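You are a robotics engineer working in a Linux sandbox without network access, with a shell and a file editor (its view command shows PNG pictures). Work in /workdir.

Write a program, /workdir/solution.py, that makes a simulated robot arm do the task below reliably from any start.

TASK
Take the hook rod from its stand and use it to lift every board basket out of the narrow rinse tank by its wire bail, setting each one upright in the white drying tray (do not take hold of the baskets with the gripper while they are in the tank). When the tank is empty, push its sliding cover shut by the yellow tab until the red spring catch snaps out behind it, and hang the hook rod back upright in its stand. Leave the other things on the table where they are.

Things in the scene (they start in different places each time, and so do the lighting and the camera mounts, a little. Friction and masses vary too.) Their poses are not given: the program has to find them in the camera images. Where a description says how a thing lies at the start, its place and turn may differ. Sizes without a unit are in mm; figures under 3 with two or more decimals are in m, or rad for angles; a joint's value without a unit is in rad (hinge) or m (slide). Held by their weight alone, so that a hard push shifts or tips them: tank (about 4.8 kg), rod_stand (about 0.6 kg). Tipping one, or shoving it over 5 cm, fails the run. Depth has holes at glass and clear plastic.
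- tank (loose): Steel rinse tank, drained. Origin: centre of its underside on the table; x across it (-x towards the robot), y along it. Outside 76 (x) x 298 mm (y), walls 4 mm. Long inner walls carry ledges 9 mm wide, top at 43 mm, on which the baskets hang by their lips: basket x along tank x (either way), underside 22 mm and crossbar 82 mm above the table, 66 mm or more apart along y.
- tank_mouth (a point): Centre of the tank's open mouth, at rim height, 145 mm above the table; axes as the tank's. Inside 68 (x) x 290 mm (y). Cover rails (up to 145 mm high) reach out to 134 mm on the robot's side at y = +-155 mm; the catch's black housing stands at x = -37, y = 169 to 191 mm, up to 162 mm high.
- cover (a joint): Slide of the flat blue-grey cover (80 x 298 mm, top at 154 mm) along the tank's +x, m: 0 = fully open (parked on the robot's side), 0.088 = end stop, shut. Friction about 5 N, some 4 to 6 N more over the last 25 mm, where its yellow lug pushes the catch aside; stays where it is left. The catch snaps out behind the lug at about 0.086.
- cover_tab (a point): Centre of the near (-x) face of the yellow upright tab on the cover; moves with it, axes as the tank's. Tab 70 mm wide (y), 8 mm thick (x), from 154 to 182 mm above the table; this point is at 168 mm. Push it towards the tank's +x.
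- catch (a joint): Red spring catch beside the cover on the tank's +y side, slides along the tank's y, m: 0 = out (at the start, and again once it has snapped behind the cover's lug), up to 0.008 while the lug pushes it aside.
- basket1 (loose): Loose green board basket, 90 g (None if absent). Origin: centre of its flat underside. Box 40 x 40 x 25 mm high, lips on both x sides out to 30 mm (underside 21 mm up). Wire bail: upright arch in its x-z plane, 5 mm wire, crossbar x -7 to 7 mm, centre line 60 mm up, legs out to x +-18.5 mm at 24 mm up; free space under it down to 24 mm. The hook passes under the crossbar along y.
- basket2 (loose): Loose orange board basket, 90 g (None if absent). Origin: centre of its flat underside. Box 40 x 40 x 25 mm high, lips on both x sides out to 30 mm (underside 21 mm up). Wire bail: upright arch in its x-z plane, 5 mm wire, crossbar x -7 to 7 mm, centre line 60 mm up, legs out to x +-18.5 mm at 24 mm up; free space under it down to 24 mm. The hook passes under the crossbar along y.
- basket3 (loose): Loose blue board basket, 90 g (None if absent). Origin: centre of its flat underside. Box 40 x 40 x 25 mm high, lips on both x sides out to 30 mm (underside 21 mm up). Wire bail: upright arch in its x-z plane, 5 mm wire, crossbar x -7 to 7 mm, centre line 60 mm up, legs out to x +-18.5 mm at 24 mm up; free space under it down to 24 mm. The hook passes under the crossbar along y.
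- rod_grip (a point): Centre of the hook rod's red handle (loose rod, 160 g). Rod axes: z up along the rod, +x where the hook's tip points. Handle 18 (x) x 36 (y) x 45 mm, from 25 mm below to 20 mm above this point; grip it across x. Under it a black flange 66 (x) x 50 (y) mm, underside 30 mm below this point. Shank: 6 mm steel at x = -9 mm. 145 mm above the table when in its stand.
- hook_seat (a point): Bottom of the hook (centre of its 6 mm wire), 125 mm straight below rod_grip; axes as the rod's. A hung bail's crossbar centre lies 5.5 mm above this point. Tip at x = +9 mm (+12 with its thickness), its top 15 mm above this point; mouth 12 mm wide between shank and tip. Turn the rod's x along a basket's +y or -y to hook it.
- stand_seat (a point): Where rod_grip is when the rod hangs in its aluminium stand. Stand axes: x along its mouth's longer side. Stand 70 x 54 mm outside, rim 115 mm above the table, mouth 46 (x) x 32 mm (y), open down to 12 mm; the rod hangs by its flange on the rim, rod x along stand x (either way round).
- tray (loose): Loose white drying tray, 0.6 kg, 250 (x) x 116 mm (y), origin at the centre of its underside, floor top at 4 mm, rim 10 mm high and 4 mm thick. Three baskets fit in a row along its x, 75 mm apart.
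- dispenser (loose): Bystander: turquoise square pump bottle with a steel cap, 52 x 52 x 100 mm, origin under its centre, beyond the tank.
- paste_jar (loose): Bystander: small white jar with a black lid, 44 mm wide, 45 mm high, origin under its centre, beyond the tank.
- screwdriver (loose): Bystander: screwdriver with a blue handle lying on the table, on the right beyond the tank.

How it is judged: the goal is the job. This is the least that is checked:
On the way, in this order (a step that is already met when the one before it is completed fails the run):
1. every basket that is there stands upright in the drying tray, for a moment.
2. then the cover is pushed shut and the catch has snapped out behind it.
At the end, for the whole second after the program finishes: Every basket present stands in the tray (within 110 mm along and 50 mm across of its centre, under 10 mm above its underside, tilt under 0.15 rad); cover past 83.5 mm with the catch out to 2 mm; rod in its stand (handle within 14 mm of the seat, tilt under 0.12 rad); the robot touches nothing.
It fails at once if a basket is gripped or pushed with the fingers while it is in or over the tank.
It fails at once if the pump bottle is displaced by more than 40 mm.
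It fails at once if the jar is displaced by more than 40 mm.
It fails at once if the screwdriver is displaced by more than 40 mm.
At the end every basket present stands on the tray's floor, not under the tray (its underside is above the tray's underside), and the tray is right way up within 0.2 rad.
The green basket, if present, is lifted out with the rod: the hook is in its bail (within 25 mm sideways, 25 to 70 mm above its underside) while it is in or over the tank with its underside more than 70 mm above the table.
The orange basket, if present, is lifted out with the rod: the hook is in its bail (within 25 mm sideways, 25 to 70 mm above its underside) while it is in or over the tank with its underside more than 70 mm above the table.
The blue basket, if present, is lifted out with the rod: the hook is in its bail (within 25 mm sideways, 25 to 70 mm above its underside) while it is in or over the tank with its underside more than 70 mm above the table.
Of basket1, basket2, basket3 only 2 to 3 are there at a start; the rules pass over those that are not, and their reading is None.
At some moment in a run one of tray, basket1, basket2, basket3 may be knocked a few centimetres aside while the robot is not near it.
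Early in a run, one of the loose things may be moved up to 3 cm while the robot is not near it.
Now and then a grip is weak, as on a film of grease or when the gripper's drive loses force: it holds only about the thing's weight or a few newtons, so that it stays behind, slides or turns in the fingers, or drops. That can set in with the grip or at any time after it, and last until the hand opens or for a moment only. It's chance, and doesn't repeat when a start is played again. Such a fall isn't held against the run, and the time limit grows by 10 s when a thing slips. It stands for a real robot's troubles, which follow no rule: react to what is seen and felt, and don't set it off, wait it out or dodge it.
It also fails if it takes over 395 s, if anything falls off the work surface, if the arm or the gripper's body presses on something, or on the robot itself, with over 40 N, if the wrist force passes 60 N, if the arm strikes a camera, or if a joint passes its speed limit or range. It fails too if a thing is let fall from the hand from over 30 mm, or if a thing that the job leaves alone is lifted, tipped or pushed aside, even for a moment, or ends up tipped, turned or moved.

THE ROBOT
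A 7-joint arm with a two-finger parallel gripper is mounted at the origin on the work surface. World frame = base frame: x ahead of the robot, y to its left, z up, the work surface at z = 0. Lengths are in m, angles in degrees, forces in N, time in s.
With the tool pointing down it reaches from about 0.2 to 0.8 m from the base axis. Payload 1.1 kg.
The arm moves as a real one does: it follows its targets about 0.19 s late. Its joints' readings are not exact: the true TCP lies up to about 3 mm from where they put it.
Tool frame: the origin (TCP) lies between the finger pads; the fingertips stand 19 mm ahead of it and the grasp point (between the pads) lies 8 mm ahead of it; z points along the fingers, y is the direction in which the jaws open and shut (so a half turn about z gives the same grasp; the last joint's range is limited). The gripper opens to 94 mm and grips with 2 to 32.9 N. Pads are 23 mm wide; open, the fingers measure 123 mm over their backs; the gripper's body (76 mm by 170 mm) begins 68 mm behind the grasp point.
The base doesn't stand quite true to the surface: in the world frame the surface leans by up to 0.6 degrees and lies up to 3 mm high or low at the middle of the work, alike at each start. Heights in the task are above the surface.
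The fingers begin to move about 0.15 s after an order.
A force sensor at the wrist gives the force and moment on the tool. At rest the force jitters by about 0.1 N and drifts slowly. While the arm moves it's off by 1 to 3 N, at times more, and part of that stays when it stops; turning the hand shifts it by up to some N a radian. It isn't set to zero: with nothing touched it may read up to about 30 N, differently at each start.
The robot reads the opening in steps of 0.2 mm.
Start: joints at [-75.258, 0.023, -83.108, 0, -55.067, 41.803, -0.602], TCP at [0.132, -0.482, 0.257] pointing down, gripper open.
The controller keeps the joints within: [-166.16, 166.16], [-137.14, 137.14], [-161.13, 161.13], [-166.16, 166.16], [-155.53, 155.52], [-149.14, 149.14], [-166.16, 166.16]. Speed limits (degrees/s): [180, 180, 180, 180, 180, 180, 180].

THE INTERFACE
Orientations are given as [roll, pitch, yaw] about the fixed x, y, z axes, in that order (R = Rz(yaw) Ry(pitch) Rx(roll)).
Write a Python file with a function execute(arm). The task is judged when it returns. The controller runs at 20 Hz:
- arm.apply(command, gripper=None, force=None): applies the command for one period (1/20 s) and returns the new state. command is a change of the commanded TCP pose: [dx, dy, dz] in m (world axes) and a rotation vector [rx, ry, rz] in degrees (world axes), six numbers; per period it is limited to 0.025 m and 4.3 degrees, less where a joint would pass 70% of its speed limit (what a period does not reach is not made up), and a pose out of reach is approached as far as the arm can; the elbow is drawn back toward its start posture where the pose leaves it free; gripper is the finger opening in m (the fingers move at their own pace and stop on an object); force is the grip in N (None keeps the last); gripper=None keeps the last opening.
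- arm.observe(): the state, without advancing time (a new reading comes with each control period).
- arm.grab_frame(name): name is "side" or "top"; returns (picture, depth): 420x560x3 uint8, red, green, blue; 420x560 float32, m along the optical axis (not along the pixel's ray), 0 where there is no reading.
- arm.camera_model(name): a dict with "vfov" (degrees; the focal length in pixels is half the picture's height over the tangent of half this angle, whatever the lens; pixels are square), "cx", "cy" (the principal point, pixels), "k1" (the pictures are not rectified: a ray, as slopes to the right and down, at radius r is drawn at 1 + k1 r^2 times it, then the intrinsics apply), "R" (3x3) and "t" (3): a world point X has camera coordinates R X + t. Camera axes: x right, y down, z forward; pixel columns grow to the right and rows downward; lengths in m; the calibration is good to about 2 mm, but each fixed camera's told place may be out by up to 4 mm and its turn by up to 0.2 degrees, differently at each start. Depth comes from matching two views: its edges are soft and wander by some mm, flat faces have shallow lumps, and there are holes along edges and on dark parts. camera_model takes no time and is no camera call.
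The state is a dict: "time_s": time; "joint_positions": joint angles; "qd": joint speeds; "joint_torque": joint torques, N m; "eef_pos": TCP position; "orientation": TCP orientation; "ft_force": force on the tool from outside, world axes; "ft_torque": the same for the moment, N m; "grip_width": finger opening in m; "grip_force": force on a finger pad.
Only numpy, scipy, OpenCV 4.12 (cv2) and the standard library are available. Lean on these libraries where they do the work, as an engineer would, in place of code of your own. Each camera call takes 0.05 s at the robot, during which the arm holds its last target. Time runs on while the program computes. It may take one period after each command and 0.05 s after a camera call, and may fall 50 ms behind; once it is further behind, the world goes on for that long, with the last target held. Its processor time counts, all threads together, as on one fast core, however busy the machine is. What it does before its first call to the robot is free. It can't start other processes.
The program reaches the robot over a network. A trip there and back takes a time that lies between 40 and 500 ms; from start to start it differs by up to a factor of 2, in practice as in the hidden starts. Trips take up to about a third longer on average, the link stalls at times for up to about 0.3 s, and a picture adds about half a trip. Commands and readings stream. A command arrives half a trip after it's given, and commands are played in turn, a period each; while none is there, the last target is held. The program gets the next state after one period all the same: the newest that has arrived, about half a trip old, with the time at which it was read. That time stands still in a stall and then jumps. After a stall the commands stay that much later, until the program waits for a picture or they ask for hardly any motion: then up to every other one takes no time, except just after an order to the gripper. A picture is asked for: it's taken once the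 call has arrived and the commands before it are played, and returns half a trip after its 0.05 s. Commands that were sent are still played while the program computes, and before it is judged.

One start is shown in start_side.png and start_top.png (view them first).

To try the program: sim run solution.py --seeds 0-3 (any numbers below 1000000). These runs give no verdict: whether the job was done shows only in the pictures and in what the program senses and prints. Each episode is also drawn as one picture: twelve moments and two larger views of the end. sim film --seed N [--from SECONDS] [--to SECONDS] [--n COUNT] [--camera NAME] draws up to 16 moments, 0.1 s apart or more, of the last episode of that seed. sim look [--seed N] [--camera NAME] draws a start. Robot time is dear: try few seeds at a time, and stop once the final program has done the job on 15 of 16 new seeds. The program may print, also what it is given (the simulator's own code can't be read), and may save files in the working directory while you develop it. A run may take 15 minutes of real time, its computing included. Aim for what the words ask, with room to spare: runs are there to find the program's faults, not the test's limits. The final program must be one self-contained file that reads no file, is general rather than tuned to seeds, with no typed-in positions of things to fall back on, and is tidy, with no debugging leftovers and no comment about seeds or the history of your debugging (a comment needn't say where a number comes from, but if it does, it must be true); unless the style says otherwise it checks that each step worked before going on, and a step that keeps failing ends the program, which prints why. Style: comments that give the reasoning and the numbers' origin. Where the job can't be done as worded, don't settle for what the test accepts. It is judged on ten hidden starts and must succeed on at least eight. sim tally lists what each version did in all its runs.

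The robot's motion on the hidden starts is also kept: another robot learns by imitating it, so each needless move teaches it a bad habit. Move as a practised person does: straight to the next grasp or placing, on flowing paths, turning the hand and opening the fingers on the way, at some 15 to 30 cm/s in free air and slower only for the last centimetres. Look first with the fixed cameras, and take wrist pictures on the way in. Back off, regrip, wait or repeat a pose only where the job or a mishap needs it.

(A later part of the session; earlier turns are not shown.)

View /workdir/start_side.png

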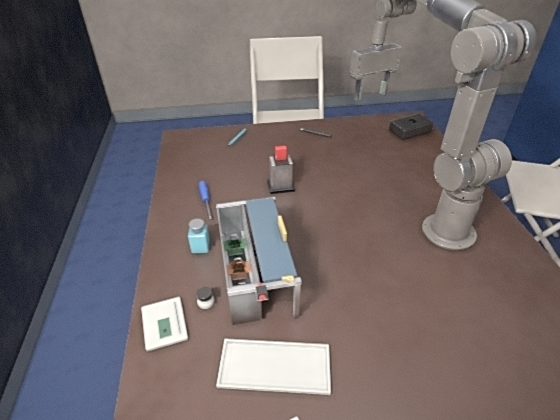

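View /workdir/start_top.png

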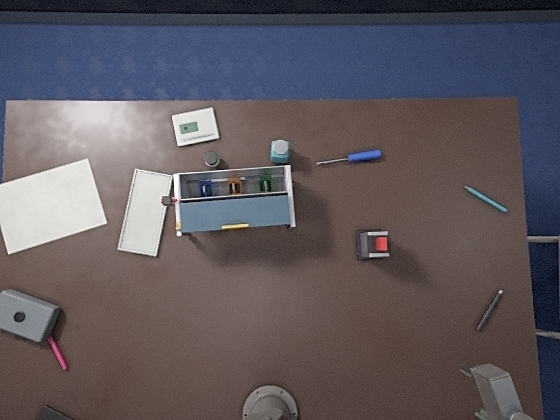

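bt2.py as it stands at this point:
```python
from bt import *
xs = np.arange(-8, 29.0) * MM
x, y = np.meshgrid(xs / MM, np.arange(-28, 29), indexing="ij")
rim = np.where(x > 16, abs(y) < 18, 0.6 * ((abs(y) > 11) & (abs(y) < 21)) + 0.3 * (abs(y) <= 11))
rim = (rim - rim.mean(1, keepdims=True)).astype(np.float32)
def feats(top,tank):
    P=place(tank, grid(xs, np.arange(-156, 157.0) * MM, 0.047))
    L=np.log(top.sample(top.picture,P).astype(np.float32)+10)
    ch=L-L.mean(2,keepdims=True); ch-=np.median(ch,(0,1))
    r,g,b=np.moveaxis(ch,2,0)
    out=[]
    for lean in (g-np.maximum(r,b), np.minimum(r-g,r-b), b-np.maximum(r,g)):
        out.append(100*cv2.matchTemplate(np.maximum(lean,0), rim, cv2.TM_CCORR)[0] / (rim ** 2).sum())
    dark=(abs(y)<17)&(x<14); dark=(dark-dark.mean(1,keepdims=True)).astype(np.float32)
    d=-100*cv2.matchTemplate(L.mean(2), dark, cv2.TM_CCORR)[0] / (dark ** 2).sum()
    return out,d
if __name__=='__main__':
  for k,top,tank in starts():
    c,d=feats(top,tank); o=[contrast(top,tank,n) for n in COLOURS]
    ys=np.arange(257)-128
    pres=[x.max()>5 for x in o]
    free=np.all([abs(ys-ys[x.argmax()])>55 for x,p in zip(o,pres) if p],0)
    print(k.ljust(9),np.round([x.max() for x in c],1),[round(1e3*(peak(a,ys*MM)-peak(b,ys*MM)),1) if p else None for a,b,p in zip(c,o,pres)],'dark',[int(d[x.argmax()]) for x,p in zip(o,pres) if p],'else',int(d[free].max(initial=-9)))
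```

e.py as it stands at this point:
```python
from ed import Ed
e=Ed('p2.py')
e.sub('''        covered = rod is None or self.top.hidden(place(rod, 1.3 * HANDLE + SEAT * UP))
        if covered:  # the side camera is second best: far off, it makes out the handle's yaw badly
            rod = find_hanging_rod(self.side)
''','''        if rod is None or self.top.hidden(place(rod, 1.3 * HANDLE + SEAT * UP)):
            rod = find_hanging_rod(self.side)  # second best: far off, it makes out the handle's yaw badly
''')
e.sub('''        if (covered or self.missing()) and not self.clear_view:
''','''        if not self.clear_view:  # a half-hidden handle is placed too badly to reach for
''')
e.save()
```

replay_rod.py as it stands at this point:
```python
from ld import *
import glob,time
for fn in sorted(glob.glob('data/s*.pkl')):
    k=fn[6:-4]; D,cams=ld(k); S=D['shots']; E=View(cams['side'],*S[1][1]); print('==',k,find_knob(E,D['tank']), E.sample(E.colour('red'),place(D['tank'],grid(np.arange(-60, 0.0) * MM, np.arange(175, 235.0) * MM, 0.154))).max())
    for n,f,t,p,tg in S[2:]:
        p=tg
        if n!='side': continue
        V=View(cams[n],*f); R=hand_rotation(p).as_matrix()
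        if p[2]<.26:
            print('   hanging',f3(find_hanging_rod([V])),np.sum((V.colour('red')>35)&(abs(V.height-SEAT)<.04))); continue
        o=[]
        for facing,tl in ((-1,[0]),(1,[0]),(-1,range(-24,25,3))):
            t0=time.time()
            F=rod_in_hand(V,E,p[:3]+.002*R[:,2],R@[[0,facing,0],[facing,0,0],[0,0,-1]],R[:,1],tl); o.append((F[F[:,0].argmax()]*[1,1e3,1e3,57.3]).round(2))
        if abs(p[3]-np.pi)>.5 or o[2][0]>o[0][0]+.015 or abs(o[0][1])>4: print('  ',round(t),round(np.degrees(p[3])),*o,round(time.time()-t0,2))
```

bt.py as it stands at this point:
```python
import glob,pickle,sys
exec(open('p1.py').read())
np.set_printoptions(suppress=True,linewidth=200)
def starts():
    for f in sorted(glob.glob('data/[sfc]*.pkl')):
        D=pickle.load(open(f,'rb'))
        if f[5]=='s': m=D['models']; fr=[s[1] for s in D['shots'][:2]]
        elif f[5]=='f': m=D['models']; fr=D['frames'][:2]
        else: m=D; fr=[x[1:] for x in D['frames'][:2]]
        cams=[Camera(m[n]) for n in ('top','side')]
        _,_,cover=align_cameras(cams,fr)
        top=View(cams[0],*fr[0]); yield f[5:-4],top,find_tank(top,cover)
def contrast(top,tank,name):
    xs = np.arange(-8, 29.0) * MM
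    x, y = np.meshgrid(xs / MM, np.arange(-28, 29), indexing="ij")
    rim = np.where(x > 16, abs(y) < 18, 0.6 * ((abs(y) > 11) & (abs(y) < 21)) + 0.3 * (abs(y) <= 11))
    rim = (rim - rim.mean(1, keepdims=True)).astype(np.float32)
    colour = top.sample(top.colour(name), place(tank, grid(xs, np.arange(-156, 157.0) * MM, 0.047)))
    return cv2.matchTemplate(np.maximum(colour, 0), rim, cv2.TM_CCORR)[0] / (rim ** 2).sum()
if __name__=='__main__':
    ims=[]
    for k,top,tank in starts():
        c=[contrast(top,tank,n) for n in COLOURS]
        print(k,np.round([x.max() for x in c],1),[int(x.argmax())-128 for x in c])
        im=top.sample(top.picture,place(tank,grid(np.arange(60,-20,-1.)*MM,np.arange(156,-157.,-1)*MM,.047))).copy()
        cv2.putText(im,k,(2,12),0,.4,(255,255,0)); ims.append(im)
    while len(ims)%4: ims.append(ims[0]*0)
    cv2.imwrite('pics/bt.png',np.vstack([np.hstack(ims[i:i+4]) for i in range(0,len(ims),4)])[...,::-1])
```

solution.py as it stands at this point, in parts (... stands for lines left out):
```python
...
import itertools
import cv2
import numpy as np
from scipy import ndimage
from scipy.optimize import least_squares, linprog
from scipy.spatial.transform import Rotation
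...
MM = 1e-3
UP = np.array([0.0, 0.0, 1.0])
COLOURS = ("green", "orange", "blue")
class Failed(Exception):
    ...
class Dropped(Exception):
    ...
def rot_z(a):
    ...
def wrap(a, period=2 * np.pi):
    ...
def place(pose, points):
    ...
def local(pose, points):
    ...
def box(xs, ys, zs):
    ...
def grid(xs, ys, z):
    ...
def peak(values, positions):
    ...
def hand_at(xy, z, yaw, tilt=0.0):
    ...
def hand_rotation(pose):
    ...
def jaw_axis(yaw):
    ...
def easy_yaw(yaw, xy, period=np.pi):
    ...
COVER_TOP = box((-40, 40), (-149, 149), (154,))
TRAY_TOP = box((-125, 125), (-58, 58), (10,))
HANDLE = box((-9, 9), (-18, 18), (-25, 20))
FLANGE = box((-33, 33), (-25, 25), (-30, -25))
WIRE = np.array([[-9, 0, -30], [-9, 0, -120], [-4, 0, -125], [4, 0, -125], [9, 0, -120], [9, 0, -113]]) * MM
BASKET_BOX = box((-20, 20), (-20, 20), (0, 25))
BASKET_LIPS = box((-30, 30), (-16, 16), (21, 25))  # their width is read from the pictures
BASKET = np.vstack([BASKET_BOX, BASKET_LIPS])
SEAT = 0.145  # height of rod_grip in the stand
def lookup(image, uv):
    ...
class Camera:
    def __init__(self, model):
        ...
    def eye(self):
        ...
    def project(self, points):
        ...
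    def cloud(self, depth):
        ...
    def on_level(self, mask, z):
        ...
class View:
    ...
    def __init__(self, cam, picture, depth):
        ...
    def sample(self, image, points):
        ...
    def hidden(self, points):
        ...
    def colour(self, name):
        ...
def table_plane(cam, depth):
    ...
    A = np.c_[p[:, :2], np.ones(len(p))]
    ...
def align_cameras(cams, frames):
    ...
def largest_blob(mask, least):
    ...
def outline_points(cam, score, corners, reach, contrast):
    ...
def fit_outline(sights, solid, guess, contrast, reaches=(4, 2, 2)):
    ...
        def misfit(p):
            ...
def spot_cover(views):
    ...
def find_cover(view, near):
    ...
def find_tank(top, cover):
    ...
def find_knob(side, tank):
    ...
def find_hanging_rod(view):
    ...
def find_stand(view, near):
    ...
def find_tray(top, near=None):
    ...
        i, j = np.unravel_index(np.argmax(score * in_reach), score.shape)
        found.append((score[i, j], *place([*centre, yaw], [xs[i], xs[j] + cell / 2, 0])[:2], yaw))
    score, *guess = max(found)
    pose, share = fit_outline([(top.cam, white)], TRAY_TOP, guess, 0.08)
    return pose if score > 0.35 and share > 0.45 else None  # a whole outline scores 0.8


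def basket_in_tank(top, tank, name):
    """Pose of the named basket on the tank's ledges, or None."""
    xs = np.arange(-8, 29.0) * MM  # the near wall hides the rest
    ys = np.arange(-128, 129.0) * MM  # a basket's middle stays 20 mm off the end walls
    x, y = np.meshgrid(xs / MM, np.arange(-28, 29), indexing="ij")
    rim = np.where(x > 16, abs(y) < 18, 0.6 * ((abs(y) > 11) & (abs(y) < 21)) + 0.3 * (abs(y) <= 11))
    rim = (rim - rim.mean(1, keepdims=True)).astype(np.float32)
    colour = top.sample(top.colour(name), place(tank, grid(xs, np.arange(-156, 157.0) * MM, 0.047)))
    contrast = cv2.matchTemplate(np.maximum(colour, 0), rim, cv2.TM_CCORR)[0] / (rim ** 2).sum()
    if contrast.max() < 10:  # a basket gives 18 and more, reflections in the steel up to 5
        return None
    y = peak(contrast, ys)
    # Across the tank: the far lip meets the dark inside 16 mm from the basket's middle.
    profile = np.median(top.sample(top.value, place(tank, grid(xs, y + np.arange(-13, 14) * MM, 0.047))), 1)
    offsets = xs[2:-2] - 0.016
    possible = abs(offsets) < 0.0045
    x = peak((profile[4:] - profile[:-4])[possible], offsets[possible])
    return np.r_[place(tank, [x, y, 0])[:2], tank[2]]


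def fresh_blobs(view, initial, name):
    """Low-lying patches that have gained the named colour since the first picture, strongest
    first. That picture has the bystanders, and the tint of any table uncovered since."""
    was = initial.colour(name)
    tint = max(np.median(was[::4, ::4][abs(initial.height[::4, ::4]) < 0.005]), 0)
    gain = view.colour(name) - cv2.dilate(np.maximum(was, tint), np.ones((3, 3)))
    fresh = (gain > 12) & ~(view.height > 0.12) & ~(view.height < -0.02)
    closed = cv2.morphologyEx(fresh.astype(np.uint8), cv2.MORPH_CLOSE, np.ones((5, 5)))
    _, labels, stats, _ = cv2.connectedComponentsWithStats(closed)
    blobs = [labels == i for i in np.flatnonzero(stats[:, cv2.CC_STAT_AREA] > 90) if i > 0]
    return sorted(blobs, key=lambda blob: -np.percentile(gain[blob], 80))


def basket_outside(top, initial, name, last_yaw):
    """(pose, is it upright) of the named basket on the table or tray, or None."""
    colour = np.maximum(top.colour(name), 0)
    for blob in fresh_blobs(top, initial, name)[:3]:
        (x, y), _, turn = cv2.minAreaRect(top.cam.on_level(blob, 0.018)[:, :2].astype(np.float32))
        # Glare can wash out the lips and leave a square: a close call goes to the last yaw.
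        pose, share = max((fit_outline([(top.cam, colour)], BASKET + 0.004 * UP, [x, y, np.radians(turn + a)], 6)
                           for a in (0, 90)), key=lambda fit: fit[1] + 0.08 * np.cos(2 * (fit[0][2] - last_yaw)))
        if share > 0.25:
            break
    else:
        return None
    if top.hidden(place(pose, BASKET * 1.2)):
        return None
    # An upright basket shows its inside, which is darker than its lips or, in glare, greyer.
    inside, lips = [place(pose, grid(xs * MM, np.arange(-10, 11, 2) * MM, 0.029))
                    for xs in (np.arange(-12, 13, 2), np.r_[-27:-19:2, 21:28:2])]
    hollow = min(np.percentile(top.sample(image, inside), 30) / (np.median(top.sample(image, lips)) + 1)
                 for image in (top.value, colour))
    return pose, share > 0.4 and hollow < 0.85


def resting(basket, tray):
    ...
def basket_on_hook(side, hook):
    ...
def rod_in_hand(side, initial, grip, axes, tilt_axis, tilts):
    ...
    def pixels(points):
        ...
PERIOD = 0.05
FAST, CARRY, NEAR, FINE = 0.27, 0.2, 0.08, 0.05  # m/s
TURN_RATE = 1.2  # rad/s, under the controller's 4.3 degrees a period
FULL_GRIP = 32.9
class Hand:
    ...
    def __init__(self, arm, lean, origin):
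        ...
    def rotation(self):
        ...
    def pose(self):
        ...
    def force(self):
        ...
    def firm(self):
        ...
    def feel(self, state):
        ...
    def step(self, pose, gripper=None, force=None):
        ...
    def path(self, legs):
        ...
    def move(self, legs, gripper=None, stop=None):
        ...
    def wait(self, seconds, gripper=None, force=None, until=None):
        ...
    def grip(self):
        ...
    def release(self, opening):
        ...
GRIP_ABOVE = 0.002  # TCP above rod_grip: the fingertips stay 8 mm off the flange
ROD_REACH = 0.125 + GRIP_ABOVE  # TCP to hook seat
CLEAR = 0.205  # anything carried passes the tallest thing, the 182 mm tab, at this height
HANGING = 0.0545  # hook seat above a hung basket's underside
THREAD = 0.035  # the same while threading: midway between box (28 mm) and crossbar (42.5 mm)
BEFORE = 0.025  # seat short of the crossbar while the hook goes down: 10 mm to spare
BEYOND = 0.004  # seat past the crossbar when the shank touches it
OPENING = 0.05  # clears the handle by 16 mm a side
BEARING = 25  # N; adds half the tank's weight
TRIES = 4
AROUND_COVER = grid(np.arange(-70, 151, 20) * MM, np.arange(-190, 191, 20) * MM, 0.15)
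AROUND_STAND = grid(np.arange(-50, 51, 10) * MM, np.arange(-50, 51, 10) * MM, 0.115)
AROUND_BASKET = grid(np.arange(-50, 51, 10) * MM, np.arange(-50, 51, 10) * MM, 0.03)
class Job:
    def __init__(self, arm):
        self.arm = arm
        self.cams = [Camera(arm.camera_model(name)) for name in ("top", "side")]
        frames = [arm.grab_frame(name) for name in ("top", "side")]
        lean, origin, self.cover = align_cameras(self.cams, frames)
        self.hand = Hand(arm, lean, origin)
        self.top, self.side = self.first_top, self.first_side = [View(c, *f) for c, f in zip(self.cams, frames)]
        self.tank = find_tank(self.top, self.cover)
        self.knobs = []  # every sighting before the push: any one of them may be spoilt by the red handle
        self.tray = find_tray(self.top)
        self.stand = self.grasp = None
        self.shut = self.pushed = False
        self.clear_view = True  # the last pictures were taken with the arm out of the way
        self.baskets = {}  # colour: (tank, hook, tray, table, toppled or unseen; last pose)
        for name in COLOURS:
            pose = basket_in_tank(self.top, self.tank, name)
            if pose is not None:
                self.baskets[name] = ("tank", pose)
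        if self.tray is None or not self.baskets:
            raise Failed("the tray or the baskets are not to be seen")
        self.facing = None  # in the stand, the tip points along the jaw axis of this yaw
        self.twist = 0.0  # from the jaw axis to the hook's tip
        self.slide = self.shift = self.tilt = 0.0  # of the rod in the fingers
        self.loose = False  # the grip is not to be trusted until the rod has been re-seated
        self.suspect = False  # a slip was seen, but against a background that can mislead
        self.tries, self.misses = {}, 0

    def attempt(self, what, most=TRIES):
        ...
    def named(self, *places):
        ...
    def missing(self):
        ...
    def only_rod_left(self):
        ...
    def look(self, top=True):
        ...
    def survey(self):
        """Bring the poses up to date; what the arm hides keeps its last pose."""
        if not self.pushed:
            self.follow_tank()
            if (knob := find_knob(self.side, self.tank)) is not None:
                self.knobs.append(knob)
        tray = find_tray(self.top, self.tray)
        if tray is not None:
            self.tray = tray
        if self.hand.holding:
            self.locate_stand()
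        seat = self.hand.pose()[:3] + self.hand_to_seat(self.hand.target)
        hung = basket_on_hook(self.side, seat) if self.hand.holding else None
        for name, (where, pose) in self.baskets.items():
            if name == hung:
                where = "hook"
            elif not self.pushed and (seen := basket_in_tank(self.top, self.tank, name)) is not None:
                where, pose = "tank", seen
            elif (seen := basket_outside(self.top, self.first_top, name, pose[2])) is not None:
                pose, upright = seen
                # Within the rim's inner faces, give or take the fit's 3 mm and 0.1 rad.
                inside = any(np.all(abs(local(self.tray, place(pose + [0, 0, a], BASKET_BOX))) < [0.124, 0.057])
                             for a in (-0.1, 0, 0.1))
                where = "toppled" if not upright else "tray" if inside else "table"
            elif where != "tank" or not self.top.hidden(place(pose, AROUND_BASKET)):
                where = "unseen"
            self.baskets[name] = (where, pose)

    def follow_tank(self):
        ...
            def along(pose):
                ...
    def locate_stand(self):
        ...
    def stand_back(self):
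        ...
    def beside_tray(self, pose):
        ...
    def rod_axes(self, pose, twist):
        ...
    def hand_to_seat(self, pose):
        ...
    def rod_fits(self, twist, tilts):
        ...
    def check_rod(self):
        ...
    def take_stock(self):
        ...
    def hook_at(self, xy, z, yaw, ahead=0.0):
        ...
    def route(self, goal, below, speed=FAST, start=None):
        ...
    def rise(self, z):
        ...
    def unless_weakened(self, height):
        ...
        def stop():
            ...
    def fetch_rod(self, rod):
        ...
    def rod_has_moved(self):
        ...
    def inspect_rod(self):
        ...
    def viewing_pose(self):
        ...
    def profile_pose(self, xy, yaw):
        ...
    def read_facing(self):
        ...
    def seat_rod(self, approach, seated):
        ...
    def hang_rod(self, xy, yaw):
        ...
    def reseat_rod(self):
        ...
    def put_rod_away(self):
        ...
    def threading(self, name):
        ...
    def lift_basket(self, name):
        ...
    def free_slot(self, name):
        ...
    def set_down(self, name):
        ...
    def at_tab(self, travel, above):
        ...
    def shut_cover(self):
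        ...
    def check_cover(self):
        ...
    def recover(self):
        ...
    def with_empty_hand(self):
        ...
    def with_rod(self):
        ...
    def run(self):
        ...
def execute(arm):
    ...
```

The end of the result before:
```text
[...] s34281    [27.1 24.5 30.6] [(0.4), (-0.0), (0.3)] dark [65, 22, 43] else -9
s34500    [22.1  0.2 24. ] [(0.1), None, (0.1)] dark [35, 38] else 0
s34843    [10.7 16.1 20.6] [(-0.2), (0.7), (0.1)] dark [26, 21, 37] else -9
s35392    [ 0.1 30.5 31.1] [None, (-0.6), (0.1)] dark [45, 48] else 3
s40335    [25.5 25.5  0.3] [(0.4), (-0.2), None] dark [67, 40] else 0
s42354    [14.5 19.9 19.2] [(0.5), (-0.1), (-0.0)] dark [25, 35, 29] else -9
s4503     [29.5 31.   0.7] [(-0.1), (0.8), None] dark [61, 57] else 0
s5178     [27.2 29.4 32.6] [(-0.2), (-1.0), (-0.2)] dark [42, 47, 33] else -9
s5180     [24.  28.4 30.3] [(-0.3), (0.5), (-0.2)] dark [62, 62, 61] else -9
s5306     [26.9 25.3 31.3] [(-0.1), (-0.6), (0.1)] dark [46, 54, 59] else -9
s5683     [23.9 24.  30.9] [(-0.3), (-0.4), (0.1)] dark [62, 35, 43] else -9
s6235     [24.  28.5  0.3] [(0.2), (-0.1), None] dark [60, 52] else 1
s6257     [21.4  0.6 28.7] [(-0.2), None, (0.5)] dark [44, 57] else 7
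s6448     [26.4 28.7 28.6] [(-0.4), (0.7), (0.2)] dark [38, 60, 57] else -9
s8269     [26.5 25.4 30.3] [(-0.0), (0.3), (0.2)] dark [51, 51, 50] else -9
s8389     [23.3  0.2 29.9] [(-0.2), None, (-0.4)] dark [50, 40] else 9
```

```bash
cd /workdir; cat > bt3.py <<'E'
from bt2 import *
def feats2(top,tank,mask):
    P=place(tank, grid(xs, np.arange(-156, 157.0) * MM, 0.047))
    L=np.log(top.sample(top.picture,P)+np.float32(10))
    ch=L-L.mean(2,keepdims=True); ch-=np.median(ch,(0,1))
    r,g,b=np.moveaxis(ch,2,0)
    ok=~(top.sample(top.height,P)>0.2) if mask else 1
    return [100*cv2.matchTemplate(np.maximum(lean,0)*ok, rim, cv2.TM_CCORR)[0] / (rim ** 2).sum() for lean in (g-np.maximum(r,b), np.minimum(r-g,r-b), b-np.maximum(r,g))],top.hidden(P)
ims=[];N=0;ab=[]
for f in sorted(glob.glob('data/s*.pkl')):
    D=pickle.load(open(f,'rb')); cams=[Camera(D['models'][n]) for n in ('top','side')]
    fr=[s[1] for s in D['shots'][:2]]
    _,_,cover=align_cameras(cams,fr); tank=find_tank(View(cams[0],*fr[0]),cover)
    for s in D['shots']:
        if s[0]!='top': continue
        top=View(cams[0],*s[1])
        c0=find_cover(top,cover)
        im=top.sample(top.picture,place(tank,grid(np.arange(60,-20,-1.)*MM,np.arange(156,-157.,-1)*MM,.047))).copy()
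        mid=top.sample(top.b-top.r,place(tank,grid(np.arange(-20,20.,4)*MM,np.arange(-140,140.,10)*MM,.154)))
        if c0 is None and np.median(mid)>12: continue
        N+=1
        c,h=feats2(top,tank,False); c2,_=feats2(top,tank,True); o=[contrast(top,tank,n) for n in COLOURS]
        for n,a,a2,b in zip(COLOURS,c,c2,o):
            if b.max()<10: ab.append(a2.max())
            if (b.max()<10 and a.max()>2) or (b.max()>=10 and a2.max()<9):
                print(f[5:-4],round(s[2],1),n,'old %.1f new %.1f masked %.1f hid %.2f'%(b.max(),a.max(),a2.max(),h),a.argmax()-128)
                i=im.copy(); cv2.putText(i,'%s %.0f %s %.1f'%(f[5:-4],s[2],n,a2.max()),(2,12),0,.4,(255,255,0)); ims.append(i)
print(N,np.percentile(ab,[50,90,99,100]))
while len(ims)%4 or not ims: ims.append(im*0)
cv2.imwrite('pics/bt.png',np.vstack([np.hstack(ims[i:i+4]) for i in range(0,len(ims),4)])[...,::-1])
E
python3 bt3.py
```

View /workdir/pics/bt.png

```text
s1225 73.1 blue old 1.4 new 7.1 masked 7.5 hid 0.73 -128
s15001 44.5 orange old 0.1 new 2.2 masked 0.9 hid 0.46 -120
s15001 44.5 blue old 2.3 new 4.9 masked 4.9 hid 0.46 62
s19706 82.1 orange old 0.0 new 2.5 masked 1.6 hid 0.46 -39
s19706 82.1 blue old 1.3 new 3.2 masked 3.2 hid 0.46 128
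s3008 16.3 blue old 1.8 new 3.0 masked 3.2 hid 0.46 71
s3008 27.7 orange old 0.0 new 2.6 masked 1.8 hid 0.61 23
s3008 27.7 blue old 1.4 new 3.1 masked 3.1 hid 0.61 -128
s33049 69.5 blue old 1.2 new 3.6 masked 3.6 hid 0.40 128
s40335 56.3 orange old 0.1 new 2.2 masked 1.0 hid 0.56 -50
s40335 56.3 blue old 2.6 new 4.8 masked 4.8 hid 0.56 128
s42354 19.6 blue old 1.7 new 4.5 masked 4.9 hid 0.61 76
257 [0.17073579 0.59940773 3.47335261 7.50461578]
```

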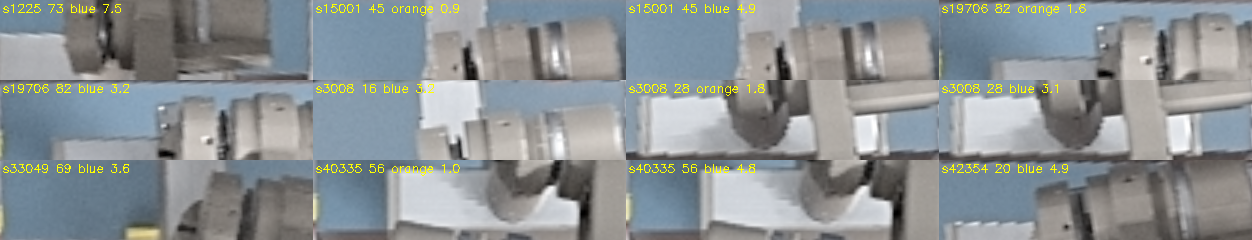

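```bash
cd /workdir; cp solution.py v35.py; python3 - <<'E'
s=open('p1.py').read()
a=s.index('def basket_in_tank'); b=s.index('    y = peak(contrast, ys)')
s=s[:a]+'''def basket_in_tank(top, tank, name):
    """Pose of the named basket on the tank's ledges, or None if it is absent or hidden.

    Shade and haze leave little colour down there, and the light tints what is left. So
    colour is taken as a ratio between the channels, and against the steel's own.
    """
    xs = np.arange(-8, 29.0) * MM  # the near wall hides the rest
    ys = np.arange(-128, 129.0) * MM  # a basket's middle stays 20 mm off the end walls
    x, y = np.meshgrid(xs / MM, np.arange(-28, 29), indexing="ij")
    rim = np.where(x > 16, abs(y) < 18, 0.6 * ((abs(y) > 11) & (abs(y) < 21)) + 0.3 * (abs(y) <= 11))
    rim = (rim - rim.mean(1, keepdims=True)).astype(np.float32)
    inside = place(tank, grid(xs, np.arange(-156, 157.0) * MM, 0.047))
    visible = ~(top.sample(top.height, inside) > 0.2)
    if visible.mean() < 0.2:
        return None
    tint = np.log(top.sample(top.picture, inside) + np.float32(10))
    tint -= tint.mean(2, keepdims=True)
    r, g, b = cv2.split(tint - np.median(tint[visible], 0))
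    lean = {"green": g - np.maximum(r, b), "orange": r - np.maximum(g, b), "blue": b - np.maximum(r, g)}[name]
    contrast = cv2.matchTemplate(np.maximum(lean, 0) * visible, rim, cv2.TM_CCORR)[0] / (rim ** 2).sum()
    best = np.argmax(contrast)
    # A basket gives 0.1 to 0.3, bare steel up to 0.02. A half-hidden one would be misplaced.
    if contrast[best] < 0.045 or visible[:, best:best + rim.shape[1]].mean() < 0.9:
        return None
'''+s[b:]
open('p1.py','w').write(s)
s=open('p2.py').read()
s=s.replace('''        if self.tray is None or not self.baskets:
            raise Failed("the tray or the baskets are not to be seen")
''','''        if self.tray is None:
            raise Failed("the tray is not to be seen")
        if len(self.baskets) < 2:
            raise Failed("fewer than two baskets are to be seen in the tank")
''')
open('p2.py','w').write(s)
E
cat p1.py p2.py > solution.py
cat > bt4.py <<'E'
from bt import *
import v35
dy=[];N=0
for f in sorted(glob.glob('data/s*.pkl')):
    D=pickle.load(open(f,'rb')); cams=[Camera(D['models'][n]) for n in ('top','side')]
    fr=[s[1] for s in D['shots'][:2]]
    _,_,cover=align_cameras(cams,fr); t0=View(cams[0],*fr[0]); tank=find_tank(t0,cover)
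    first={n:basket_in_tank(t0,tank,n) for n in COLOURS}
    for s in D['shots']:
        if s[0]!='top': continue
        top=View(cams[0],*s[1])
        mid=top.sample(top.b-top.r,place(tank,grid(np.arange(-20,20.,4)*MM,np.arange(-140,140.,10)*MM,.154)))
        if np.mean(mid>25)>.15 and find_cover(top,cover) is None and find_cover(top,tank) is not None: continue
        for n in COLOURS:
            a,b=basket_in_tank(top,tank,n),v35.basket_in_tank(top,tank,n)
            if (a is None)!=(b is None): print(f,round(s[2],1),n,'new',a,'old',b,'first',first[n],'cover share',np.mean(mid>25))
            elif a is not None: dy.append(local(tank,a)-local(tank,b))
print(len(dy),np.percentile(np.array(dy)*1e3,[0,5,50,95,100],axis=0).round(1))
E
python3 bt4.py; cat p1.py p2.py dev.py > e.py; sim run e.py --seeds 808 | cut -c1-220
```

```text
data/s19706.pkl 26.3 green new None old [ 0.60460539 -0.0010502  -0.11060482] first [ 0.60243575  0.00378581 -0.11060482] cover share 0.15714285714285714
344 [[-1.4 -2.4]
 [-0.2 -0.7]
 [ 0.   0. ]
 [ 0.3  0.9]
 [ 4.1  2.5]]
seed 808: ran (39.3 s, 1.1 s of it while the program computed)
  peaks (forces smoothed over 0.04 s; joint_speed as a share of its limit): {'wrist_N': 3.62, 'joint_speed': 0.4}
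  printed:
      0.8 s: take the rod
    !! firm 6.98
        read_facing 3.141592653589793 True
        check_rod [0. 0. 0.] False False
        survey [660.4  31.7  -2.8] [ 467.2 -275.5   -4.6] {'orange': ('tank', [653.0, -55.4, -2.8]), 'blue': ('tank', [659.9, 24.9, -2.8])}
      9.8 s: hook the blue basket
    !! WEAK 11.03 17.3 [ 0.581  0.171  0.325  3.593 -0.002]
    !! firm 11.13
        check_rod [ 0.  -0.1  0. ] False False
        survey [660.4  31.7  -2.8] [ 467.2 -275.5   -4.6] {'orange': ('tank', [652.6, -55.3, -2.8]), 'blue': ('tank', [659.9, 24.9, -2.8])}
     12.4 s: hook the blue basket
        check_rod [ 0.  -0.5  0. ] False False
        survey [660.4  31.7  -2.8] [ 467.6 -274.5   -4.6] {'orange': ('tank', [653.1, -55.7, -2.8]), 'blue': ('hook', [659.9, 24.9, -2.8])}
     18.7 s: set the blue basket down
        check_rod [0. 0. 0.] False False
        survey [660.4  31.7  -2.8] [ 467.6 -274.5   -4.6] {'orange': ('tank', [653.0, -55.6, -2.8]), 'blue': ('unseen', [512.5, -278.1, 175.4])}
     22.9 s: hook the orange basket
        check_rod [0. 0. 0.] False False
        survey [660.4  31.7  -2.8] [ 467.2 -275.1   -4.8] {'orange': ('hook', [653.0, -55.6, -2.8]), 'blue': ('tray', [512.9, -284.1, 177.8])}
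     29.9 s: set the orange basket down
        check_rod [ 0.  -0.2  0. ] False False
        survey [660.4  31.7  -2.8] [ 467.1 -275.5   -4.6] {'orange': ('toppled', [397.8, -277.1, 176.9]), 'blue': ('tray', [512.5, -284.0, 178.3])}
        check_rod [ 0.  -0.3  0. ] False False
        survey [660.4  31.7  -2.8] [ 467.1 -275.4   -4.6] {'orange': ('toppled', [399.5, -278.4, 186.8]), 'blue': ('tray', [512.5, -284.1, 177.6])}
        stand_back
    Stopped: the orange basket has fallen over or is lost.
    saved 2796
seed 808 drawn, picture: /workdir/pics/film_138_808.png
1 run
```

```bash
cd /workdir; cat > bo.py <<'E'
exec(open('ld.py').read())
D,cams=ld(2796)
tops=[s for s in D['shots'] if s[0]=='top']
first=View(cams['top'],*tops[0][1]); ims=[]
for s in tops[-2:]:
    top=View(cams['top'],*s[1]); colour=np.maximum(top.colour('orange'),0)
    for blob in fresh_blobs(top,first,'orange')[:3]:
        (x, y), wh, turn = cv2.minAreaRect(top.cam.on_level(blob, 0.018)[:, :2].astype(np.float32))
        print(blob.sum(),x,y,wh,[ (f3(p),sh) for p,sh in [fit_outline([(top.cam, colour)], BASKET + 0.004 * UP, [x, y, np.radians(turn + a)], 6) for a in (0,90)]])
    pose,up=basket_outside(top,first,'orange',np.pi)
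    inside, lips = [place(pose, grid(xs * MM, np.arange(-10, 11, 2) * MM, 0.029)) for xs in (np.arange(-12, 13, 2), np.r_[-27:-19:2, 21:28:2])]
    print([np.percentile(top.sample(image, inside), 30) / (np.median(top.sample(image, lips)) + 1) for image in (top.value, colour)])
    u,v=top.cam.project(place(pose,[0,0,.02])).astype(int)
    ims.append(np.hstack([cv2.resize(i[v-45:v+25,u-35:u+35],None,fx=6,fy=6,interpolation=0) for i in (top.picture,np.dstack([np.clip(colour*6,0,255).astype(np.uint8)]*3))]))
cv2.imwrite('pics/bo.png',np.vstack(ims)[...,::-1])
E
python3 bo.py; sim film --seed 808 --from 29.5 --to 35 --n 12
```

View /workdir/pics/bo.png

```text
94 0.40235573053359985 -0.27679914236068726 (0.03608335182070732, 0.026390008628368378) [(array([ 411.2, -285.4,   92.1]), np.float64(0.41025641025641024)), (array([ 397.8, -277.1,  176.9]), np.float64(0.36585365853658536))]
[np.float32(1.0015001), np.float32(14.646341)]
95 0.40235573053359985 -0.27679914236068726 (0.03608335182070732, 0.026390008628368378) [(array([ 411. , -285.1,   93. ]), np.float64(0.358974358974359)), (array([ 399.5, -278.4,  186.8]), np.float64(0.3170731707317073))]
[np.float32(0.9954143), np.float32(15.240512)]
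picture: /workdir/pics/part_16_808.png
```

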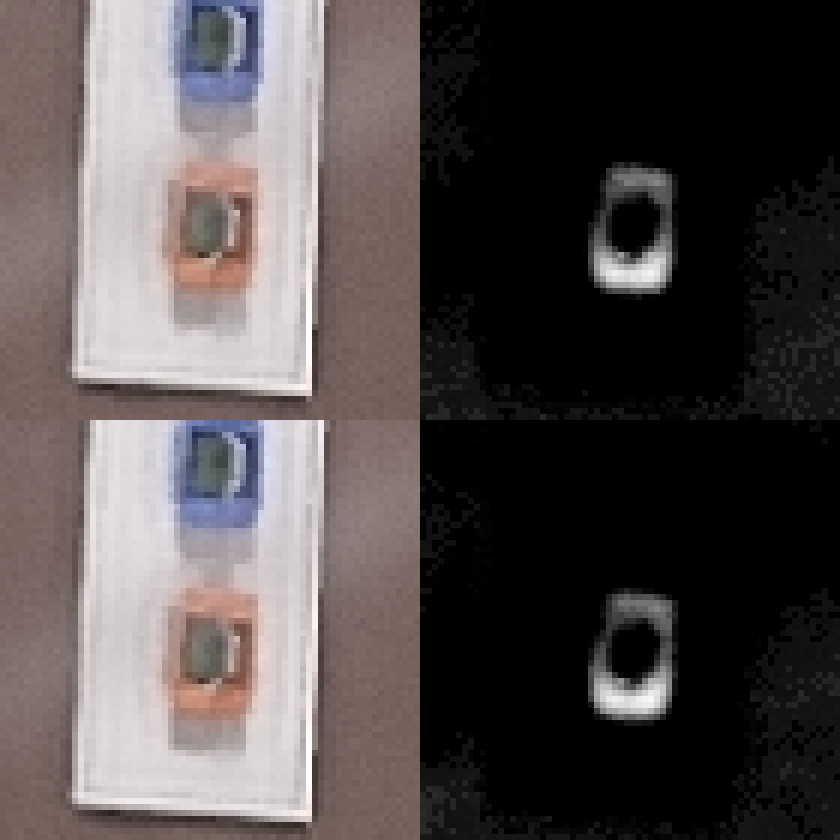

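```bash
cd /workdir; cat >> bo.py <<'E'
np.set_printoptions(linewidth=250)
u,v=top.cam.project(place([.42,-.277,0],[0,0,.02])).astype(int)
for im in (top.r-top.g,top.g-top.b,top.r,top.colour('orange')): print(im[v-12:v+14:2,u-10:u+11:2].astype(int))
was=first.colour('orange'); print(np.median(was[::4, ::4][abs(first.height[::4, ::4]) < 0.005]))
E
python3 bo.py
cat > bo2.py <<'E'
import sys,glob,pickle,importlib,numpy as np,cv2
import v35, solution as new
np.set_printoptions(suppress=True,linewidth=200)
f3=lambda p:np.round([p[0]*1e3,p[1]*1e3,np.degrees(p[2])%180],1)
ims=[];d=[];N=0
for f in sorted(glob.glob('data/s*.pkl')):
    D=pickle.load(open(f,'rb')); R=[]
    tops=[s for s in D['shots'] if s[0]=='top']
    for M in (v35,new):
        cams=[M.Camera(D['models'][n]) for n in ('top','side')]
        M.align_cameras(cams,[s[1] for s in D['shots'][:2]])
        V=[M.View(cams[0],*s[1]) for s in tops]
        R.append([[M.basket_outside(v,V[0],n,0.) for n in M.COLOURS] for v in V])
    for i,(ra,rb) in enumerate(zip(*R)):
        for n,a,b in zip(new.COLOURS,ra,rb):
            if a is None and b is None: continue
            N+=1
            if a is None or b is None or a[1]!=b[1] or np.linalg.norm((a[0]-b[0])[:2])>.002 or abs(new.wrap(a[0][2]-b[0][2],np.pi))>.15:
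                print(len(ims),f[5:-4],round(tops[i][2],1),n,'old',a and (f3(a[0]),bool(a[1])),'new',b and (f3(b[0]),bool(b[1])))
                u,v=cams[0].project(new.place((b or a)[0],[0,0,.02])).astype(int)
                P=np.pad(V[i].picture,((40,40),(40,40),(0,0)))
                im=cv2.resize(P[v+10:v+70,u+10:u+70],None,fx=3,fy=3)
                for r,c in ((a,(255,0,0)),(b,(0,255,255))):
                    if r: cv2.polylines(im,[cv2.convexHull(np.int32((cams[0].project(new.place(r[0],new.BASKET+.004*new.UP))-[u-30,v-30]+.5)*3))],True,c)
                cv2.putText(im,str(len(ims)),(2,14),0,.5,(255,255,0)); ims.append(im)
print(N)
while len(ims)%7 or not ims: ims.append(np.zeros((180,180,3),np.uint8))
cv2.imwrite('pics/bo.png',np.vstack([np.hstack(ims[i:i+7]) for i in range(0,len(ims),7)])[...,::-1])
E
```

```text
94 0.40235573053359985 -0.27679914236068726 (0.03608335182070732, 0.026390008628368378) [(array([ 411.2, -285.4,   92.1]), np.float64(0.41025641025641024)), (array([ 397.8, -277.1,  176.9]), np.float64(0.36585365853658536))]
[np.float32(1.0015001), np.float32(14.646341)]
95 0.40235573053359985 -0.27679914236068726 (0.03608335182070732, 0.026390008628368378) [(array([ 411. , -285.1,   93. ]), np.float64(0.358974358974359)), (array([ 399.5, -278.4,  186.8]), np.float64(0.3170731707317073))]
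[np.float32(0.9954143), np.float32(15.240512)]
[[ 6  8 11 16 19 19 18 15 13  9  7]
 [ 7 10 19 31 38 38 35 31 25 15  8]
 [ 8 13 26 42 48 49 49 49 40 23  9]
 [ 8 16 29 37 37 37 42 48 45 26 11]
 [ 9 17 28 25 17 16 23 34 38 26 10]
 [10 19 28 19  6  6 11 26 35 24 11]
 [11 22 29 16  2  1  8 26 36 24 10]
 [12 25 33 17  1 -1 10 30 38 23 10]
 [12 26 38 29 12  9 20 38 41 24 10]
 [11 26 46 50 40 33 42 52 43 22  9]
 [10 23 45 59 59 55 59 59 41 18  8]
 [ 9 16 32 44 48 49 51 47 30 14  7]
 [ 8 10 17 23 25 26 26 24 16  9  7]]
[[-1 -2  0  1  2  1  1  0 -1 -1 -2]
 [-1  0  2  6  8  8  7  7  4  1 -1]
 [-1  0  5  9 13 13 13 13 11  4  0]
 [-1  1  5  8  9 10 11 13 11  5  0]
 [ 0  2  5  7  7  5  5  8 10  5  0]
 [-1  3  7  8  7  4  3  5  8  4  0]
 [ 0  4  9 10  9  6  4  6  9  5  0]
 [ 0  5 11 13 11  8  6  8 10  5  0]
 [ 1  6 13 15 13 10 10 12 12  4  0]
 [ 1  5 15 19 17 14 15 17 13  4 -1]
 [ 0  5 15 22 21 19 20 19 12  3 -1]
 [-1  3  9 15 16 17 17 14  8  1 -1]
 [-1  1  3  5  6  7  7  5  2  0 -1]]
[[210 212 205 201 193 177 179 206 207 212 208]
 [205 208 212 182 203 200 193 205 214 218 213]
 [203 205 201 190 198 202 196 195 182 223 214]
 [211 200 179 151 166 164 184 211 198 220 217]
 [212 194 176 117 126 120 155 113 134 224 217]
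 [210 195 175 121 119 101 122 206 135 231 217]
 [214 198 171 121 120  99 116 151 133 232 218]
 [211 179 177 118 113  93 128 148 146 232 218]
 [212 177 180 108 107  98 123 130 153 223 217]
 [215 201 167 180 180 199 154 151 167 228 221]
 [217 214 178 205 203 178 184 199 190 227 215]
 [223 214 162 170 177 164 171 173 200 225 212]
 [219 214 157 167 166 165 176 167 220 223 217]]
[[-24 -27 -20 -17 -13 -14 -14 -20 -23 -24 -26]
 [-23 -20 -15   0   3   4   1   0  -9 -18 -24]
 [-23 -20  -5   8  19  18  19  19  14 -10 -21]
 [-24 -17  -2   8  10  13  14  17  13  -7 -21]
 [-21 -13  -2   9   4   3   0  13  16  -7 -21]
 [-24 -10   3   6  -5  -4  -3  -5  10 -11 -21]
 [-21  -7   9   3 -10 -10  -3   2  13  -8 -21]
 [-21  -2  15   5 -10 -12  -2   9  15  -8 -21]
 [-18   0  20  19   1   0   7  23  20 -10 -21]
 [-18  -5  28  32  22  13  26  35  22 -10 -25]
 [-21  -6  27  38  38  37  40  37  17 -13 -24]
 [-25 -12  10  27  30  32  33  24   4 -19 -24]
 [-24 -18  -6  -1   1   4   3  -1 -16 -22 -24]]
3.3630576
```

```bash
cd /workdir; python3 - <<'E'
s=open('p1.py').read()
a=s.index('    fresh = (gain > 12)'); b=s.index('def basket_outside')
s=s[:a]+'''    fresh = (gain > 5) & ~(view.height > 0.12) & ~(view.height < -0.02)
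    closed = cv2.morphologyEx(fresh.astype(np.uint8), cv2.MORPH_CLOSE, np.ones((5, 5)))
    _, labels, stats, _ = cv2.connectedComponentsWithStats(closed)
    patches = [labels == i for i in np.flatnonzero(stats[:, cv2.CC_STAT_AREA] > 90) if i > 0]
    # Haze can halve the colour, so each patch is cut out by its own strength, that of its 30th pixel.
    strengths = [np.sort(gain[patch])[-30] for patch in patches]
    return [patches[i] & (gain > 0.25 * strengths[i]) for i in np.argsort(strengths)[::-1] if strengths[i] > 14]


'''+s[b:]
open('p1.py','w').write(s)
E
cat p1.py p2.py > solution.py; python3 bo2.py
```

View /workdir/pics/bo.png

```text
0 s14707 23.1 blue old (array([ 423.8, -463.1,  170.5]), False) new None
1 s14707 27.5 blue old (array([ 425. , -463.8,   11. ]), False) new None
2 s14707 34.2 blue old (array([ 425.2, -466.3,   11. ]), False) new None
3 s2796 34.6 orange old (array([ 397.8, -277.1,  176.9]), False) new (array([ 419.8, -279.5,  166.8]), True)
4 s2796 37.2 orange old (array([ 399.5, -278.4,    6.8]), False) new (array([ 420. , -276.4,    3.4]), True)
5 s31935 16.2 orange old None new (array([537.5, -35.4, 172.2]), True)
6 s40335 63.3 blue old (array([ 654.8, -103.3,   88.9]), False) new (array([ 655. , -108.6,   86.9]), False)
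7 s5180 28.9 green old (array([313.1, 479.8,  65.8]), True) new None
8 s6235 55.2 blue old None new (array([ 541.9, -136.7,   81.7]), False)
9 s8269 16.7 orange old (array([626.8, 422.5, 139.1]), True) new None
381
```

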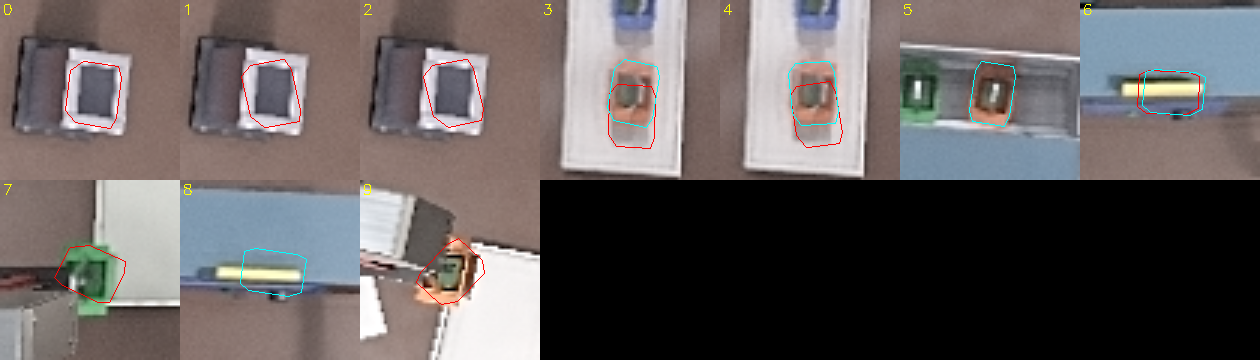

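```bash
cd /workdir; python3 - <<'E'
s=open('p1.py').read()
s=s.replace('def basket_outside(top, initial, name, last_yaw):','def basket_outside(top, initial, tank, name, last_yaw):')
s=s.replace('''        # Glare can wash out the lips''','''        if np.all(abs(local(tank, [x, y])) < [0.08, 0.17]):  # in the tank, or the blue of its cover
            continue
        # Glare can wash out the lips''')
open('p1.py','w').write(s)
s=open('p2.py').read()
s=s.replace('basket_outside(self.top, self.first_top, name, pose[2])','basket_outside(self.top, self.first_top, self.tank, name, pose[2])')
open('p2.py','w').write(s)
s=open('bo2.py').read()
s=s.replace("M.align_cameras(cams,[s[1] for s in D['shots'][:2]])","cover=M.align_cameras(cams,[s[1] for s in D['shots'][:2]])[2]")
s=s.replace("M.basket_outside(v,V[0],n,0.)","M.basket_outside(v,V[0],*([M.find_tank(V[0],cover)] if M is new else []),n,0.)")
open('bo2.py','w').write(s)
E
cat p1.py p2.py > solution.py; python3 bo2.py
cat > bm.py <<'E'
from bt import *
for f in sorted(glob.glob('data/s*.pkl')):
    D=pickle.load(open(f,'rb')); cams=[Camera(D['models'][n]) for n in ('top','side')]
    fr=[s[1] for s in D['shots'][:2]]
    _,_,cover=align_cameras(cams,fr); V=[View(c,*x) for c,x in zip(cams,fr)]; tank=find_tank(V[0],cover)
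    o=[]
    for v in V:
        red=np.where(abs(v.height-SEAT)<.04,v.colour('red'),0); o+= [int(np.sort(red.ravel())[-30]), int((red>25).sum())]
    flat = grid(np.arange(-52, -10.0) * MM, np.arange(180, 215.0) * MM, 0.154)
    red = V[1].sample(V[1].colour("red"), place(tank, flat))
    cv=[np.percentile(v.sample((v.b-v.r)/(v.value+1),place(cover,grid(np.arange(-20,30.,4)*MM,np.arange(-140,140.,10)*MM,.154))),5) for v in V]
    st=[]
    for n in COLOURS:
        m=[]
        for s in D['shots'][2:]:
            if s[0]!='top': continue
            t=View(cams[0],*s[1]); r=basket_outside(t,V[0],tank,n,0.)
            if r and r[1]: m.append(np.sort(t.colour(n)[fresh_blobs(t,V[0],n)[0]])[-30])
        st.append(int(min(m)) if m else None)
    print(f[5:-4],'handle',o,'knob',int(red.max()-np.median(red)),'cover',np.round(cv,2),'baskets',st)
E
python3 bm.py
```

```text
0 s1225 23.5 orange old (array([581.5,  81.8,  15.5]), True) new None
1 s1225 30.3 orange old (array([581.5,  82.1,  13.9]), True) new None
2 s1225 34.9 orange old (array([581.8,  81.2,  14.5]), True) new None
3 s14707 23.1 blue old (array([ 423.8, -463.1,  170.5]), False) new None
4 s14707 27.5 blue old (array([ 425. , -463.8,   11. ]), False) new None
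5 s14707 34.2 blue old (array([ 425.2, -466.3,   11. ]), False) new None
6 s20798 16.0 blue old (array([591.3, 195.2,   6.1]), True) new None
7 s20798 20.5 blue old (array([591.3, 194. ,   8.9]), True) new None
8 s2796 34.6 orange old (array([ 397.8, -277.1,  176.9]), False) new (array([ 419.8, -279.5,  166.8]), True)
9 s2796 37.2 orange old (array([ 399.5, -278.4,    6.8]), False) new (array([ 420. , -276.4,    3.4]), True)
10 s40335 63.3 blue old (array([ 654.8, -103.3,   88.9]), False) new None
11 s4503 8.9 green old (array([655.9,  29.3, 153.7]), True) new None
12 s5180 28.9 green old (array([313.1, 479.8,  65.8]), True) new None
13 s8269 16.7 orange old (array([626.8, 422.5, 139.1]), True) new None
379
s10343 handle [31, 57, 98, 301] knob 60 cover [0.22 0.21] baskets [29, 32, 45]
s1225 handle [80, 208, 62, 128] knob 33 cover [0.26 0.22] baskets [48, 43, 55]
s14124 handle [102, 208, 100, 405] knob 51 cover [0.26 0.23] baskets [None, None, None]
s14707 handle [76, 245, 44, 103] knob 27 cover [0.25 0.19] baskets [45, 42, 63]
s15001 handle [64, 165, 102, 356] knob 56 cover [0.26 0.24] baskets [None, 41, 55]
s16674 handle [86, 237, 80, 151] knob 50 cover [0.25 0.25] baskets [None, None, None]
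s18496 handle [84, 185, 95, 191] knob 49 cover [0.28 0.22] baskets [34, 33, 54]
s18585 handle [103, 207, 86, 310] knob 45 cover [0.22 0.23] baskets [37, 40, 59]
s19276 handle [86, 192, 103, 334] knob 52 cover [0.25 0.23] baskets [None, None, 52]
s19706 handle [63, 165, 57, 133] knob 37 cover [0.23 0.12] baskets [42, 43, 70]
s20297 handle [98, 232, 66, 282] knob 17 cover [0.23 0.04] baskets [33, 39, None]
s20798 handle [87, 203, 45, 75] knob 17 cover [0.27 0.12] baskets [47, None, 53]
s22265 handle [76, 173, 104, 301] knob 49 cover [0.27 0.23] baskets [40, None, 49]
s23408 handle [92, 201, 68, 233] knob 40 cover [0.24 0.23] baskets [37, 42, 63]
s26564 handle [78, 177, 61, 122] knob 39 cover [0.25 0.09] baskets [39, 43, 63]
s2796 handle [90, 212, 75, 286] knob 42 cover [0.24 0.22] baskets [None, 31, 49]
s27979 handle [88, 220, 98, 176] knob 48 cover [0.24 0.23] baskets [None, 34, 46]
s28935 handle [86, 198, 92, 309] knob 41 cover [0.24 0.2 ] baskets [40, 42, 61]
s3008 handle [75, 163, 59, 155] knob 43 cover [0.22 0.17] baskets [None, None, None]
s31935 handle [87, 238, 61, 245] knob 26 cover [0.25 0.15] baskets [None, None, None]
s33049 handle [74, 178, 52, 142] knob 32 cover [0.21 0.24] baskets [38, 37, 57]
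s34281 handle [106, 232, 100, 367] knob 58 cover [0.22 0.23] baskets [None, None, 52]
s34500 handle [83, 178, 84, 268] knob 31 cover [0.25 0.19] baskets [35, None, 56]
s34843 handle [85, 150, 85, 246] knob 42 cover [0.22 0.23] baskets [30, 28, 51]
s35392 handle [84, 240, 82, 125] knob 43 cover [0.23 0.22] baskets [None, 40, 55]
s40335 handle [93, 234, 64, 269] knob 38 cover [0.25 0.14] baskets [43, 39, None]
s42354 handle [85, 196, 82, 169] knob 40 cover [0.24 0.22] baskets [None, None, None]
s4503 handle [81, 209, 55, 136] knob 36 cover [0.27 0.23] baskets [48, 45, None]
s5178 handle [100, 248, 67, 108] knob 40 cover [0.24 0.2 ] baskets [46, 43, 60]
s5180 handle [68, 221, 43, 89] knob 27 cover [0.27 0.16] baskets [42, 45, 60]
s5306 handle [102, 237, 95, 340] knob 44 cover [0.24 0.2 ] baskets [None, None, None]
s5683 handle [90, 218, 61, 247] knob 36 cover [0.28 0.11] baskets [49, 41, 64]
s6235 handle [101, 255, 57, 245] knob 35 cover [0.21 0.05] baskets [28, 33, None]
s6257 handle [74, 183, 60, 131] knob 34 cover [0.23 0.19] baskets [38, None, 55]
s6448 handle [99, 231, 79, 282] knob 35 cover [0.22 0.21] baskets [43, 45, 65]
s8269 handle [70, 172, 78, 150] knob 45 cover [0.28 0.19] baskets [45, 38, 47]
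s8389 handle [102, 247, 91, 424] knob 49 cover [0.27 0.2 ] baskets [43, None, 65]
```

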